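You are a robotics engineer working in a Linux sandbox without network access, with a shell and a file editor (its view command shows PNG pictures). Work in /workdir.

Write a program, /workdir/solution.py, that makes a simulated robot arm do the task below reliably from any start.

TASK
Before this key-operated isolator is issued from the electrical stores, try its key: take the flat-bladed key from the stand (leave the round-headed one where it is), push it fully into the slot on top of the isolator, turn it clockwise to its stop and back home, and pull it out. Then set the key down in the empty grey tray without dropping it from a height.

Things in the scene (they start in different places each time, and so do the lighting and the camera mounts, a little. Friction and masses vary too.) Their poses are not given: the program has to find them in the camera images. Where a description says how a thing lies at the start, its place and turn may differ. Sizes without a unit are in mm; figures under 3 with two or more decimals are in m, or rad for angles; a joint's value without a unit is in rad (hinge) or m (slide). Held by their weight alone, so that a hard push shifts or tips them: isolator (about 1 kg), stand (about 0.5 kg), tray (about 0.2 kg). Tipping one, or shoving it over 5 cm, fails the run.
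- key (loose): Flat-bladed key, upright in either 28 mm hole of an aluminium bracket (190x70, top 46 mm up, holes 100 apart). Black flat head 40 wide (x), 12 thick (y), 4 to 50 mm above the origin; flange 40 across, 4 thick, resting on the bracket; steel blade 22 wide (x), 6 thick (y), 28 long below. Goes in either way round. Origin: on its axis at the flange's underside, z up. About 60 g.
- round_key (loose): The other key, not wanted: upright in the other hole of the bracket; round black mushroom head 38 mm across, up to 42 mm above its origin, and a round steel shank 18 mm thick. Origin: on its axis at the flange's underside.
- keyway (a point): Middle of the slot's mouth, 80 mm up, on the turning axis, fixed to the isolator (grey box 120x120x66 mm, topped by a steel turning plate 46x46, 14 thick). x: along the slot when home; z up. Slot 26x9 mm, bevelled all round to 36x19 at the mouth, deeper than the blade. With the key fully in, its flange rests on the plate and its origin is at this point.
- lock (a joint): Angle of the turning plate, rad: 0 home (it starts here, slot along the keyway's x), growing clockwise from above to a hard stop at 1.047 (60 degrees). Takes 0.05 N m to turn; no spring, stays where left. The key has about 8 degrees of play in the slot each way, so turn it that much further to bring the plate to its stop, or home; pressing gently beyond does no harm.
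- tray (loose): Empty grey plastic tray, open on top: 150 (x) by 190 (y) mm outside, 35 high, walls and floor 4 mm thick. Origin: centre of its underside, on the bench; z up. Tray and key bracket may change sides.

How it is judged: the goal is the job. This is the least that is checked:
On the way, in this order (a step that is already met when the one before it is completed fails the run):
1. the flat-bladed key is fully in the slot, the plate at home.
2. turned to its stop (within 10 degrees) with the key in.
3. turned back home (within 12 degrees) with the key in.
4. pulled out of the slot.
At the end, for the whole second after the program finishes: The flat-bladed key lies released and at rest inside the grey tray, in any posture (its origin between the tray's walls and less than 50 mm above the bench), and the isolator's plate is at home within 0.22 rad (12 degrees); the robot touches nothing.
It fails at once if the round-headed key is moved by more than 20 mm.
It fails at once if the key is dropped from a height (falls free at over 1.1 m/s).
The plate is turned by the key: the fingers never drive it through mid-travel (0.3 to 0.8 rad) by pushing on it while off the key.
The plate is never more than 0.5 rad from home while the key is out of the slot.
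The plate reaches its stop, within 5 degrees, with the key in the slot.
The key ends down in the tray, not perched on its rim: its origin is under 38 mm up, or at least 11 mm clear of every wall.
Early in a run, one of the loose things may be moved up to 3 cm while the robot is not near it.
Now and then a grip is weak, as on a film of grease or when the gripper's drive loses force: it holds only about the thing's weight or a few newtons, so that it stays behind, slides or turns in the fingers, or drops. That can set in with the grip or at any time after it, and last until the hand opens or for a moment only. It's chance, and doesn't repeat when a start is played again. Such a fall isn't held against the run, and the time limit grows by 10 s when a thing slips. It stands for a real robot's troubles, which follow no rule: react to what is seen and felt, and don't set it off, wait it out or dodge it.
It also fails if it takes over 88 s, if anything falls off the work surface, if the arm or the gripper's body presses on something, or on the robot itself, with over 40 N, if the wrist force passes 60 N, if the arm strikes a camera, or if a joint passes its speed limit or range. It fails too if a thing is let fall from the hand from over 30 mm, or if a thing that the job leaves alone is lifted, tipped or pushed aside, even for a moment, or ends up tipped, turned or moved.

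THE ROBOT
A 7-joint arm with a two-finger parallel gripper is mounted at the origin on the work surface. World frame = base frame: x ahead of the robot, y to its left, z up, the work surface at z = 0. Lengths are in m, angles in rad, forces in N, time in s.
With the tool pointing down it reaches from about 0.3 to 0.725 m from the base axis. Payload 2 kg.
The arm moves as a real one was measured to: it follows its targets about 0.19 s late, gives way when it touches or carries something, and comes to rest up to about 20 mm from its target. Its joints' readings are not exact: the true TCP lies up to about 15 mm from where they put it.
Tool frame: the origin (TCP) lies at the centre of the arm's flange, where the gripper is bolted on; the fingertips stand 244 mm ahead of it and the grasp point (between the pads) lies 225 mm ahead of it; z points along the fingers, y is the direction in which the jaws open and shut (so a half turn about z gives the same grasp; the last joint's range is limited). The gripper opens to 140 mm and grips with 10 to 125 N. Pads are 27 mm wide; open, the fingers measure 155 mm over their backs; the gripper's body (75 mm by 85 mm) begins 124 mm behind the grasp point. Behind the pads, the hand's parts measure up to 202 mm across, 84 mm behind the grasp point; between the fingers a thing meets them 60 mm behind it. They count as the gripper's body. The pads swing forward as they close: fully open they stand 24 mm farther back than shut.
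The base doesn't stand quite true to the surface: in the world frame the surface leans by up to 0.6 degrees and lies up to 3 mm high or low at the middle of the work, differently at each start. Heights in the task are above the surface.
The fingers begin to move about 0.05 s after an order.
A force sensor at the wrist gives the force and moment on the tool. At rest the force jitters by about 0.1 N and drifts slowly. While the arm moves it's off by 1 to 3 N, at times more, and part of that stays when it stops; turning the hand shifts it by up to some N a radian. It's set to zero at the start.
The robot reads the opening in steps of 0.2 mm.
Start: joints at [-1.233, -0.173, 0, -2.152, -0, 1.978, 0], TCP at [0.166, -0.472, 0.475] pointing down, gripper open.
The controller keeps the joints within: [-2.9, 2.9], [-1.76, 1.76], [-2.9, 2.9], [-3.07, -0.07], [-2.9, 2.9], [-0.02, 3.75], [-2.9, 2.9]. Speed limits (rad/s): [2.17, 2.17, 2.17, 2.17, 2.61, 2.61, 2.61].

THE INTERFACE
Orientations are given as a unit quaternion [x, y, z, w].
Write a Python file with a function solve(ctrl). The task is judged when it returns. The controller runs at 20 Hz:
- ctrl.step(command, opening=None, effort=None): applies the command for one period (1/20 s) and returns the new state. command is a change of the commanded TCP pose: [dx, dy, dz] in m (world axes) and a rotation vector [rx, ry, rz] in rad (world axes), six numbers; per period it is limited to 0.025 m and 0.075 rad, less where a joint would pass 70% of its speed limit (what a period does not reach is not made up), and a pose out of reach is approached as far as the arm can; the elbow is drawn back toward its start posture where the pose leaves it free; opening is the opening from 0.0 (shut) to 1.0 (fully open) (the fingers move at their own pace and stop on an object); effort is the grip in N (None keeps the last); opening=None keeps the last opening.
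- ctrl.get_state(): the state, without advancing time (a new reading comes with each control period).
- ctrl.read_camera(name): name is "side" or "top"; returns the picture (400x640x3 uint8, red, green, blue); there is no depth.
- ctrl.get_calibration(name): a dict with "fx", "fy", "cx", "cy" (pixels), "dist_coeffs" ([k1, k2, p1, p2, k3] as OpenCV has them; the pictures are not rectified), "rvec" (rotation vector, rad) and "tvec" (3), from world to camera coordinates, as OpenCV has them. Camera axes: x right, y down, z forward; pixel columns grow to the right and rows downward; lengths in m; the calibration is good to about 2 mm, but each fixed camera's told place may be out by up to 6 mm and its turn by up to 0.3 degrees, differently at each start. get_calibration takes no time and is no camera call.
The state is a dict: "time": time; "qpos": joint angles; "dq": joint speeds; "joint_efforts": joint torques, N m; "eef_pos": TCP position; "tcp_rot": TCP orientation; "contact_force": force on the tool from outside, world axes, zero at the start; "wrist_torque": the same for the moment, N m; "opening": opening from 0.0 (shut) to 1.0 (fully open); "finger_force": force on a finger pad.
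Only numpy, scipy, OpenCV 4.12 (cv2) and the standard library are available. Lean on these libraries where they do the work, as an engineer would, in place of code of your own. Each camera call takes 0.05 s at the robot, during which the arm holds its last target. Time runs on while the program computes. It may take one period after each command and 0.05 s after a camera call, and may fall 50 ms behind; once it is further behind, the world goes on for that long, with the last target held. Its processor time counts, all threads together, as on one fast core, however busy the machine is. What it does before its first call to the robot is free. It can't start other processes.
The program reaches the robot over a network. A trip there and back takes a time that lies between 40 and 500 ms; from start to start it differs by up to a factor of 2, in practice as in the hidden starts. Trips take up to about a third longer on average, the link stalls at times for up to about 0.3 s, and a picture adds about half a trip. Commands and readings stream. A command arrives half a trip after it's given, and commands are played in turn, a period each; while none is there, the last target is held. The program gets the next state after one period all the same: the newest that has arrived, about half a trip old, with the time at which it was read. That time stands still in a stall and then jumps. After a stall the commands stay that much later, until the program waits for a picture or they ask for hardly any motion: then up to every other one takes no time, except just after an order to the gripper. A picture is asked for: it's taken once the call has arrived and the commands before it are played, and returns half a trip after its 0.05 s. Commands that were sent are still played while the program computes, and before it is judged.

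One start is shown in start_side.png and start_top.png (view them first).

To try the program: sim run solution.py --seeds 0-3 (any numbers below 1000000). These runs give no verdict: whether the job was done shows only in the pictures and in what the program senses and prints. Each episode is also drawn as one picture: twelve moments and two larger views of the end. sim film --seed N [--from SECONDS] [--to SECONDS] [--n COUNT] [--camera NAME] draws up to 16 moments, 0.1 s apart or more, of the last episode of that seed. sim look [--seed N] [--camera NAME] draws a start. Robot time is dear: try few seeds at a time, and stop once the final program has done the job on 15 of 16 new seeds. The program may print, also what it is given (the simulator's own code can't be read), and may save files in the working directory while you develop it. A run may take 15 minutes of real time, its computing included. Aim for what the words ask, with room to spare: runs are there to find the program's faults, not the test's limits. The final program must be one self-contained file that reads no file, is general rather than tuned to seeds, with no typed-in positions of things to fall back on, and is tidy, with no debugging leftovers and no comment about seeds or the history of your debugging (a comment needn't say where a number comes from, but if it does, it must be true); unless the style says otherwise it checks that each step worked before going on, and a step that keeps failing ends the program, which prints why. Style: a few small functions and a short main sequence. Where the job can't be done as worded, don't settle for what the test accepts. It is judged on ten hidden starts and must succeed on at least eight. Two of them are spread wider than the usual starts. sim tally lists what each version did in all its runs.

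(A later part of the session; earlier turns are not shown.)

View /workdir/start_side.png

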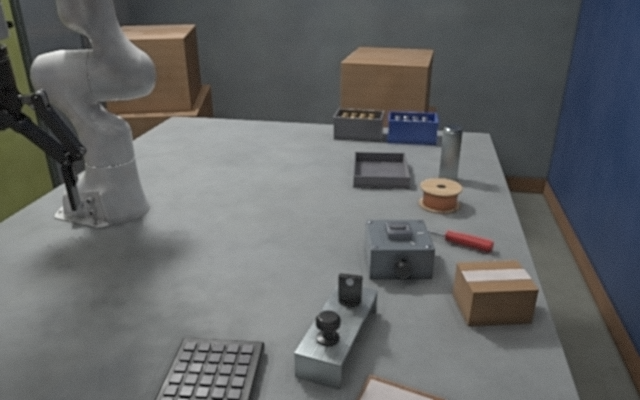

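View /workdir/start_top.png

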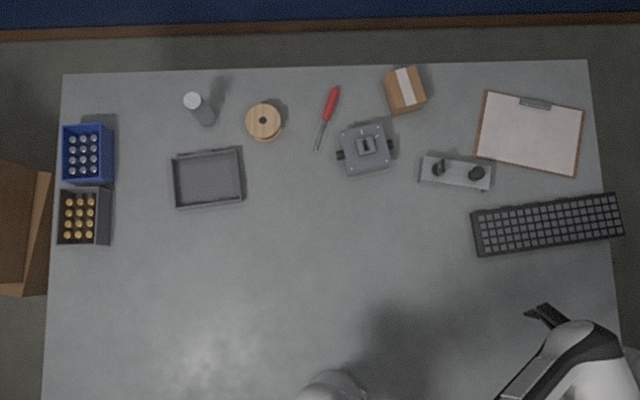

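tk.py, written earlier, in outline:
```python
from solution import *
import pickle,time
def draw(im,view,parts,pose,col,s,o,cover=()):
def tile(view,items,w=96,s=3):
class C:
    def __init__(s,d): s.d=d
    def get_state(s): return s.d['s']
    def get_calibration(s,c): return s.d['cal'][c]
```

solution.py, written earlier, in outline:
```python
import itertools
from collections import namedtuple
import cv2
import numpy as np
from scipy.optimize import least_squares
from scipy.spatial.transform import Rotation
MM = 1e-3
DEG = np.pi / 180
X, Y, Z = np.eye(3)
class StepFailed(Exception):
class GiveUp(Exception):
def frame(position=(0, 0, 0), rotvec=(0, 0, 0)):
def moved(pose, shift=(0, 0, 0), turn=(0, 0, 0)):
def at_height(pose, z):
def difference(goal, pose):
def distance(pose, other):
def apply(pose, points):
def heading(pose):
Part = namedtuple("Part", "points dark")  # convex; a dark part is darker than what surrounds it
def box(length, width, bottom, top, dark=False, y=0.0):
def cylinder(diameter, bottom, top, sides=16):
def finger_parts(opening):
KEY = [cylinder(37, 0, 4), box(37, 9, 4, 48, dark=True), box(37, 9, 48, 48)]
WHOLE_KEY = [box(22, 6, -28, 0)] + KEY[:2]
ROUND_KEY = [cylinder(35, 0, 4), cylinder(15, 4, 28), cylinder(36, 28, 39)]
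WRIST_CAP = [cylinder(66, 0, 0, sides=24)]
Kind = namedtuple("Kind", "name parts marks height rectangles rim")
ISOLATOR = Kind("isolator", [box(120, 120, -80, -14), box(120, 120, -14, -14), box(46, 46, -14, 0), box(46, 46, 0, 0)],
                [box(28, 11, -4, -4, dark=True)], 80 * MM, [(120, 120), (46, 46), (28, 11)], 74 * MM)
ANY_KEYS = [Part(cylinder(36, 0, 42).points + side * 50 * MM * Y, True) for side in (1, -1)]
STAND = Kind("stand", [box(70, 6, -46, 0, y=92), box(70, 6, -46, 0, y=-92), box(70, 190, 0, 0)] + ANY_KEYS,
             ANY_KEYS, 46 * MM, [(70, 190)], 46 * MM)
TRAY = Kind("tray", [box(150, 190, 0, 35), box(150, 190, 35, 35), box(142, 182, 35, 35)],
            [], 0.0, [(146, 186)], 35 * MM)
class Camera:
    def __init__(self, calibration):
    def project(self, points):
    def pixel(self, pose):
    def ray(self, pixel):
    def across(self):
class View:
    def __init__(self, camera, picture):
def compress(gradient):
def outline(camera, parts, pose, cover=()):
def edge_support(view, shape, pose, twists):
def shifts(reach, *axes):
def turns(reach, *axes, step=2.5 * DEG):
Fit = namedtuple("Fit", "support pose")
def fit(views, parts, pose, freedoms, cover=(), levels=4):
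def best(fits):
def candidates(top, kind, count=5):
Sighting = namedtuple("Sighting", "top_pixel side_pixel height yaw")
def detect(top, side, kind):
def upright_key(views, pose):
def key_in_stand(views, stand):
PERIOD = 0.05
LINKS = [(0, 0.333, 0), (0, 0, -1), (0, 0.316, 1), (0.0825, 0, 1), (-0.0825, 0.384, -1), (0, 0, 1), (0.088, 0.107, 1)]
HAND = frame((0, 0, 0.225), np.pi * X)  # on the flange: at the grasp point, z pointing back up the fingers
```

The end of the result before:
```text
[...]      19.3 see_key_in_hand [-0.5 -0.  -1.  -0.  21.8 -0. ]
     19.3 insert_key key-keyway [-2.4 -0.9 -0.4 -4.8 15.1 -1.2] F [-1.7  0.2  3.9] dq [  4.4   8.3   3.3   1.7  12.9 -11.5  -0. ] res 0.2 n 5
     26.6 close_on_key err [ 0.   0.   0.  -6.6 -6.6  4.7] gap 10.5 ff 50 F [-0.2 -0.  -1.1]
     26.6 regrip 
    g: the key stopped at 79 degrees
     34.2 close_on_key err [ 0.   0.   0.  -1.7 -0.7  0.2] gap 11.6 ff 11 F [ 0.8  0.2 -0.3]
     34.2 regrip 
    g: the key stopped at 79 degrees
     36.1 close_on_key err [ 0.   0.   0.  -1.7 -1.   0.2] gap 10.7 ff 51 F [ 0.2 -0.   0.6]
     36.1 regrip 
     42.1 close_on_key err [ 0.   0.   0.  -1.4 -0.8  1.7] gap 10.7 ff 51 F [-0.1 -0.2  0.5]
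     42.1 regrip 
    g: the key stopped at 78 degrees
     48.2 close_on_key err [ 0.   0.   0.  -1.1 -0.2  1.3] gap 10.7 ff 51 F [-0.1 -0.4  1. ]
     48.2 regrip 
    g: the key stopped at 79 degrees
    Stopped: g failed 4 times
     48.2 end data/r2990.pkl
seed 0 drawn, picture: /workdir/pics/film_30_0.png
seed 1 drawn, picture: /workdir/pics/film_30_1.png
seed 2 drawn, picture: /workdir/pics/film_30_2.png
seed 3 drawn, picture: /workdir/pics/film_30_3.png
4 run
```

```bash
cd /workdir; python3 -c "
from solution import *
import pickle
np.set_printoptions(suppress=True,linewidth=200,precision=2)
d=pickle.load(open('data/r10431.pkl','rb'))
L=[l for l in d['log'] if 18.3<l[2]['time']<25]
h0=heading(L[0][1])
for g,h,s in L[::3]: print(round(s['time'],2),round((h0-heading(g))/DEG,1),round((h0-heading(h))/DEG,1),s['wrist_torque'],s['contact_force'],round(s['joint_efforts'][6],2),round(s['opening']*140,1),(h-g)[:3,3]*1e3)
"
```

View /workdir/pics/film_30_0.png

```text
18.38 0.4 0.0 [-0.08  0.62  0.03] [-3.81 -0.78  4.51] 0.49 10.7 [ 0.01 -0.01  3.  ]
18.52 3.2 0.0 [0.06 0.65 0.01] [-4.21 -0.61  2.42] 0.53 10.7 [0.19 0.01 3.1 ]
18.67 8.7 0.2 [0.04 0.16 0.03] [-2.58 -0.27 -0.5 ] 0.58 10.7 [ 0.72 -0.18  3.17]
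18.82 16.1 2.5 [-0.    0.18  0.03] [-2.37  0.23  0.08] 0.59 10.7 [ 0.95 -0.43  3.15]
18.98 24.7 7.2 [0.41 0.13 0.05] [-2.12  0.53  0.33] 0.57 10.7 [ 1.02 -0.35  3.11]
19.12 33.7 13.4 [ 0.37 -0.34  0.08] [-0.61  1.12  0.4 ] 0.6 10.7 [1.13 0.62 3.16]
19.27 42.2 21.8 [ 0.47 -0.01  0.07] [-1.38  1.18  0.51] 0.58 10.7 [1.34 0.64 3.18]
19.42 49.7 30.1 [0.53 0.05 0.07] [-0.71  1.42  1.35] 0.57 10.7 [1.4  0.62 3.14]
19.57 55.2 39.1 [0.45 0.06 0.06] [-0.02  1.18  2.63] 0.52 10.7 [1.4  0.63 3.11]
19.71 58.0 46.0 [0.47 0.14 0.06] [-0.53  0.91  3.45] 0.48 10.7 [1.37 0.59 3.08]
19.85 58.2 51.9 [0.54 0.27 0.05] [-0.82  0.97  3.68] 0.49 10.7 [1.33 0.52 3.07]
20.02 58.2 56.2 [0.45 0.39 0.05] [-0.62  1.06  4.5 ] 0.48 10.7 [1.3  0.5  3.06]
20.17 59.2 57.3 [0.42 0.38 0.05] [-0.59  0.98  4.13] 0.58 10.7 [1.33 0.46 3.06]
20.32 60.3 57.8 [0.38 0.34 0.05] [-0.24  0.9   3.37] 0.62 10.7 [1.36 0.4  3.06]
20.47 61.3 58.5 [0.33 0.38 0.05] [-0.36  0.4   3.29] 0.61 10.7 [1.4  0.4  3.07]
20.62 62.4 59.5 [0.31 0.42 0.06] [-0.21  0.59  3.18] 0.56 10.7 [1.42 0.41 3.07]
20.77 63.4 60.6 [0.31 0.47 0.06] [-0.72  0.49  3.39] 0.58 10.7 [1.45 0.39 3.07]
20.9 64.5 61.5 [0.29 0.52 0.04] [-0.82  0.38  3.18] 0.59 10.7 [1.5  0.39 3.09]
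21.07 65.5 62.6 [0.28 0.57 0.05] [-0.94  0.27  3.42] 0.59 10.7 [1.51 0.37 3.08]
21.2 66.6 63.6 [0.26 0.62 0.06] [-1.07  0.4   3.73] 0.57 10.7 [1.54 0.37 3.08]
21.37 67.6 64.7 [0.26 0.65 0.06] [-1.25  0.47  3.8 ] 0.57 10.7 [1.57 0.36 3.09]
21.52 68.7 65.8 [0.25 0.71 0.06] [-1.26  0.38  3.47] 0.59 10.7 [1.59 0.36 3.08]
21.68 69.7 66.9 [0.21 0.76 0.05] [-1.27  0.22  3.02] 0.6 10.7 [1.63 0.34 3.09]
21.82 70.8 68.0 [0.21 0.8  0.06] [-0.91  0.26  3.43] 0.56 10.7 [1.65 0.33 3.09]
21.98 71.8 69.0 [0.19 0.86 0.05] [-1.65  0.13  3.82] 0.61 10.7 [1.69 0.33 3.09]
22.12 72.9 70.1 [0.17 0.9  0.06] [-1.65 -0.15  3.66] 0.6 10.7 [1.71 0.33 3.09]
22.15 73.9 70.2 [0.18 0.91 0.06] [-1.78  0.08  3.5 ] 0.59 10.7 [1.75 0.32 3.1 ]
22.41 75.0 72.0 [0.14 0.95 0.07] [-1.52 -0.01  3.95] 0.56 10.7 [1.75 0.31 3.09]
22.57 76.0 72.5 [0.17 0.92 0.12] [-1.4  -0.24  3.98] 0.66 10.7 [1.78 0.3  3.09]
22.73 77.1 73.3 [0.1  0.79 0.18] [-1.28 -0.57  3.29] 0.73 10.7 [1.78 0.28 3.08]
22.88 78.1 74.3 [0.21 0.09 0.16] [0.81 0.47 2.15] 0.7 10.7 [1.84 0.17 3.09]
23.01 79.2 75.2 [0.19 0.02 0.16] [ 0.77 -0.07  2.23] 0.71 10.7 [1.87 0.06 3.09]
23.18 80.2 76.4 [0.16 0.01 0.16] [ 0.76 -0.28  1.74] 0.7 10.7 [ 1.92 -0.04  3.09]
23.32 81.3 77.4 [0.14 0.01 0.17] [ 1.05 -0.15  1.93] 0.66 10.7 [ 1.95 -0.12  3.09]
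23.48 80.9 78.5 [0.13 0.   0.17] [ 1.11 -0.5   1.83] 0.68 10.7 [ 1.95 -0.18  3.09]
23.62 73.2 79.5 [ 0.1  -0.01  0.16] [ 1.14 -0.71  1.62] 0.68 10.7 [ 1.76 -0.16  3.09]
23.77 72.1 80.5 [ 0.09 -0.01  0.16] [ 1.07 -0.65  1.87] 0.7 10.7 [ 1.73 -0.19  3.08]
23.93 72.1 79.7 [-0.12  0.02  0.01] [ 1.27 -1.48  1.94] -0.69 10.7 [ 1.72 -0.08  3.09]
24.06 72.1 75.2 [ 0.03 -0.1   0.03] [ 1.19 -0.49 -0.81] -0.37 24.6 [1.59 0.14 2.91]
24.06 72.1 75.2 [ 0.03 -0.1   0.03] [ 1.19 -0.49 -0.81] -0.37 24.6 [1.59 0.14 2.91]
24.36 72.1 72.5 [ 0.05 -0.09 -0.  ] [ 1.26 -0.58 -0.09] -0.52 56.1 [ 1.15 -0.44  0.1 ]
24.5 72.1 72.4 [ 0.05 -0.08 -0.01] [ 1.2  -0.8   0.01] -0.52 56.1 [ 0.94 -1.11 -2.27]
24.66 72.1 72.4 [ 0.06 -0.08  0.  ] [ 1.26 -0.43  0.  ] -0.53 56.1 [ 0.95 -1.18 -2.27]
24.82 72.1 72.3 [ 0.05 -0.06 -0.01] [ 0.75 -0.51 -0.35] -0.46 56.1 [ 0.47 -0.73 -1.93]
24.96 72.1 72.2 [ 0.07 -0.08  0.  ] [ 0.83 -0.28 -0.18] -0.43 56.1 [ 1.01  0.21 -0.31]
```

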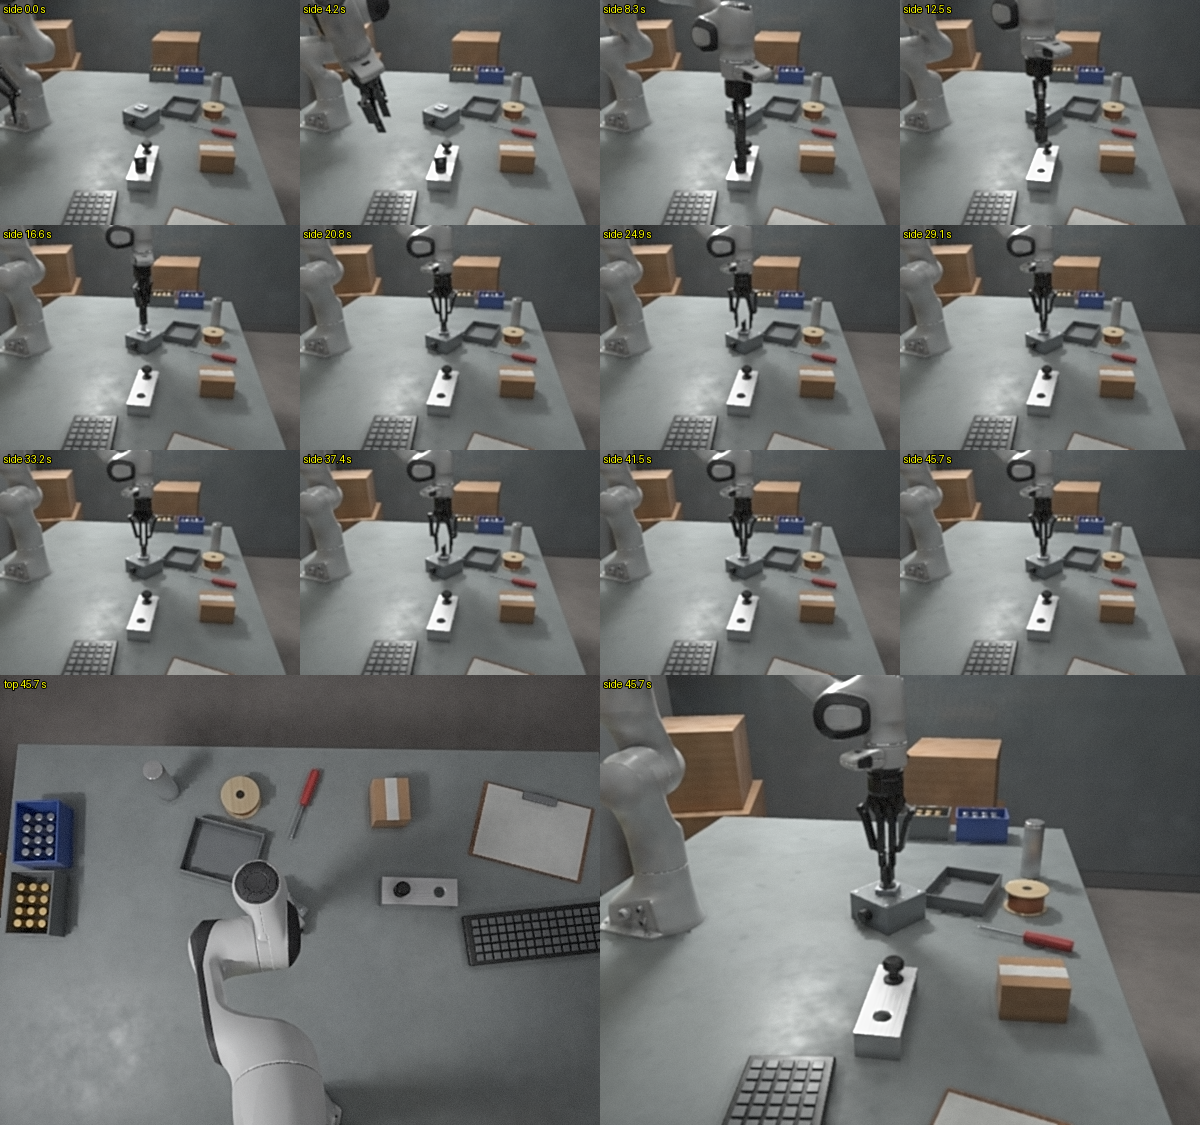

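```bash
cd /workdir; cat > tt.py <<'E'
from solution import *
import pickle,sys
np.set_printoptions(suppress=True,linewidth=220,precision=2)
for f in sys.argv[1:]:
    d=pickle.load(open(f'data/{f}.pkl','rb'))
    t0=[t for t,e in d['ev'] if e=='insert_key'][0]
    home=d['shots'][-1]['things']['isolator'][3] if 0 else [s for s in d['shots'] if s['s']['time']<=t0][-1]['things']['isolator'][3]
    L=[l for l in d['log'] if t0<l[2]['time']<t0+14]
    print(f,' '.join(f"{(home-heading(h))/DEG:.0f}:{s['wrist_torque'][2]*100:.0f}" for g,h,s in L[::2]))
E
python3 tt.py r10431 r1553 r42548 r2990; sim film --seed 0 --from 18 --to 25.5 --n 4 --camera top
```

```text
r10431 -0:3 -0:3 -0:2 0:3 1:3 3:3 7:5 11:4 16:9 22:7 27:7 33:6 39:6 43:6 48:5 52:5 55:4 56:4 57:5 57:6 58:5 58:5 59:6 60:5 60:6 61:6 62:5 62:5 63:6 64:5 65:6 65:6 66:6 67:5 67:6 68:6 69:5 70:6 70:6 70:6 72:5 72:7 72:12 73:16 73:17 74:16 75:16 76:15 76:16 77:16 78:16 78:17 79:16 80:16 80:16 80:11 78:-3 75:3 75:3 75:3 72:-0 72:0 72:-1 72:0 72:0 72:-1 72:0 72:-0 72:0 72:0 72:0 72:-0 72:-1 72:0 72:-1 72:0 72:0 72:0 72:-1 71:-3 67:-2 63:2 60:-4 59:-5 59:-5 59:-5 59:-5 59:-5 60:0 61:1 61:0 62:-0 63:0 63:0 64:1 65:-0 65:0 66:-0 67:-0 68:0 68:-0 69:0 69:0 69:0 71:-0 72:0 72:-0 73:1 74:1 74:1 75:1 76:1 76:2 77:3 78:5 78:5 79:6 80:10 80:13 80:13 79:-1 76:3 74:1 73:1 72:0 72:-0 72:0 72:0 72:-0 72:-0 72:1 72:0 72:-0 72:-1 72:0 72:-0 72:-0 72:0 72:1 72:-3
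r1553 0:5 0:5 0:5 1:7 2:7 5:6 8:4 12:10 18:11 23:9 30:9 36:8 41:7 46:6 50:7 53:7 56:7 57:7 57:7 57:7 58:8 58:8 59:7 60:7 60:6 61:7 62:7 62:7 63:7 64:7 65:7 65:6 66:7 67:7 67:7 68:7 69:7 69:6 70:6 71:11 71:14 72:14 73:13 74:13 74:13 75:13 76:14 76:14 77:14 78:14 78:13 79:13 80:14 80:12 79:1 76:4 74:3 73:2 73:1 73:3 73:2 73:0 72:2 72:2 72:2 72:1 72:2 72:2 72:1 72:1 72:2 72:1 72:2 72:2 72:2 73:2 73:1 73:2 73:2 73:2 73:2 73:2 73:1 73:1 73:2 73:2 73:2 73:2 73:2 73:2 73:-1 71:-1 66:2 62:2 60:-1 60:-2 59:-2 59:-2 59:0 60:3 61:2 61:2 62:2 63:2 63:3 64:3 65:3 65:3 66:3 67:2 67:2 68:2 69:2 70:2 70:2 71:2 72:2 72:1 73:1 74:2 75:2 75:3 76:3 77:2 77:4 78:7 79:7 79:6 80:10 81:13 81:12 79:-1 76:3 75:1 74:2 74:1 74:1 74:0 74:1 74:1
r42548 0:0 0:0 0:0 1:2 2:1 4:1 8:1 12:5 17:4 22:4 28:3 33:2 36:1 45:1 49:-2 52:1 55:1 56:1 57:2 57:2 57:3 58:2 59:3 59:3 60:3 60:3 60:3 62:3 62:4 63:3 64:3 65:3 65:2 66:2 67:3 67:3 68:3 69:3 69:3 70:3 71:7 71:8 72:9 73:9 74:9 74:11 75:11 76:11 76:11 77:11 78:11 78:12 79:12 80:13 80:11 80:1 77:2 74:3 73:1 72:1 72:1 72:1 72:1 72:1 72:0 72:0 71:1 72:1 72:1 72:1 72:1 72:2 72:1 72:1 72:1 72:0 72:1 72:1 72:0 72:-0 72:-1 72:-0 72:1 72:0 72:-0 72:1 72:0 72:-1 72:0 72:0 72:1 72:0 72:0 72:-2 71:-2 67:1 62:-2 60:-3 59:-4 59:-4 59:-4 59:0 60:-0 61:0 62:1 62:1 63:2 63:1 64:1 65:1 66:2 66:2 67:2 68:1 68:1 69:1 70:1 70:1 71:1 72:1 73:1 73:1 74:1 75:1 75:1 76:4 77:6 77:6 78:6 79:6 80:8 80:14 81:16 81:13 78:-1 75:2 74:2 74:1 74:1 73:1
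r2990 0:1 0:1 0:1 0:1 1:4 4:4 7:5 12:7 17:7 23:4 28:7 34:7 39:6 45:6 50:5 53:5 55:5 56:5 57:5 57:6 57:6 58:6 59:6 59:6 60:6 61:6 62:6 62:6 63:5 64:6 64:6 65:6 66:6 66:5 67:6 68:6 69:6 69:6 70:5 71:6 71:9 72:12 73:12 73:13 74:13 75:12 75:13 76:13 77:13 78:12 78:13 79:12 80:13 80:10 80:2 77:1 74:1 73:1 73:0 73:0 73:-0 72:0 72:0 72:-0 72:-0 72:0 72:1 72:0 72:0 72:1 72:-1 72:-0 72:0 72:0 72:-0 71:-2 68:-1 63:1 60:-4 59:-5 59:-5 58:-5 59:-4 59:-1 60:0 60:-1 61:-0 62:-0 62:-1 63:-0 64:-0 65:0 65:0 66:0 67:-0 67:-0 68:-0 69:0 69:-0 70:0 71:0 71:1 72:1 73:1 74:1 74:1 75:2 76:1 76:1 77:5 78:6 78:5 79:5 80:6 80:9 80:3 77:1 74:2 73:1 73:0 73:0 73:1 73:-1 73:-1 73:0 73:-0 73:-0 73:0 73:0 73:0 73:0 73:0 73:0 73:0 73:-1 73:-0 73:-0 73:-0 73:0 73:0
picture: /workdir/pics/part_0_0.png
```

```bash
cd /workdir; cat > rp.py <<'E'
from tk import *
import solution as S
np.set_printoptions(suppress=True,linewidth=220,precision=1)
def load(f):
    return pickle.load(open(f'data/{f}.pkl','rb'))
def restore(d,sh):
    job=Job(C(dict(cal=d['cal'],s=sh['s'])));sc=job.scene
    sc.things={k:Sighting(*v) for k,v in sh['things'].items()}
    sc.unknowns=sh['unk']
    if sc.things: sc.misfit(sh['unk'])
    job.grasp=sh['grasp']
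    v=View.__new__(View);v.camera=getattr(sc,sh['cam']);v.grey=sh['grey'].astype(np.float32)
    light, scale = v.grey ** 2, 16 * (cv2.GaussianBlur(v.grey, (0, 0), 4) + 5)
    v.gradient = np.dstack([cv2.Sobel(light, -1, 1, 0) / scale, cv2.Sobel(light, -1, 0, 1) / scale])
    return job,v
def grid(T,n):
    T=T+[T[0]*0]*(-len(T)%n)
    cv2.imwrite('pics/a.png',np.vstack([np.hstack(T[i:i+n]) for i in range(0,len(T),n)]))
if __name__=='__main__':
  import sys
  T=[]
  for f in sys.argv[1:]:
    d=load(f)
    for sh in d['shots']:
        if sh['cam']=='side' and sh['s']['opening']<.12:
            job,v=restore(d,sh); job.grasp=GRASP
            see_key_in_hand(job,v)
            print(f,round(sh['s']['time'],1),difference(np.linalg.inv(job.grasp),np.linalg.inv(GRASP))*1e3,sh['s']['dq']*1e3)
            cov=[Part(apply(job.grasp,p.points),True) for p in sum(finger_parts(sh['s']['opening']),[])]
            T.append(tile(v,[(WHOLE_KEY,job.key(),cov)],w=70,s=6))
  grid(T,5)
E
python3 rp.py r10431 r1553 r42548 r2990
```

View /workdir/pics/a.png

```text
r10431 10.9 [ 1.   0.   4.  -0.  21.8  0. ] [ 51.6   0.4 -55.5   0.3   1.4  -1.6  -3.1]
r10431 14.6 [-2.   0.   0.2  0.  10.9 -0. ] [ 76.6  12.9 -64.6   1.9  -2.    6.   19.9]
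r10431 18.3 [-2.2  0.   1.8 -0.  43.6  0. ] [ 25.    2.  -24.9   2.7   0.6   1.    1.4]
r1553 10.8 [-0.5 -0.   4.  -0.  43.6 -0. ] [  0.7  -0.1   0.3  -0.2  18.7  -5.1 -10.5]
r1553 14.2 [ -0.5   0.    2.8  -0.  -21.8  -0. ] [ 18.3   1.7 -13.7  -0.1  30.5   1.6   0.5]
r1553 18.3 [-1.5  0.   2.5 -0.  76.4 -0. ] [ 6.   1.4 -9.7  0.8 10.6  3.1 -9.3]
r42548 11.7 [-0.2  0.   6.3 -0.  -0.   0. ] [ 43.8   3.  -55.2  -2.7  -2.5  -0.5   1.5]
r42548 14.7 [ -0.2  -0.    5.3  -0.  -21.8   0. ] [ 24.3   4.6 -25.3   2.6  -0.6  -0.3   0.3]
r42548 19.2 [ -0.2  -0.    0.3   0.  -43.6   0. ] [ 19.    2.4 -17.9  -1.5   3.5  -0.   -1.5]
r42548 23.9 [-1.8  0.   0.5  0.  76.4  0. ] [ 3.   2.1 -2.6  0.2  1.1  0.5 -2.8]
r2990 11.8 [-0. -0.  2. -0.  0. -0.] [-2.4  1.8  1.2 -4.4  1.2 -2.5 -0.1]
r2990 14.6 [ 0.7  0.   0.2  0.  -0.   0. ] [ 2.8  1.5 -8.2  0.5  6.5 -0.7  0.3]
r2990 19.3 [-0.2 -0.  -1.  -0.  10.9 -0. ] [ 3.2  1.1 -1.5  1.8 -1.2  0.3 -1.5]
```

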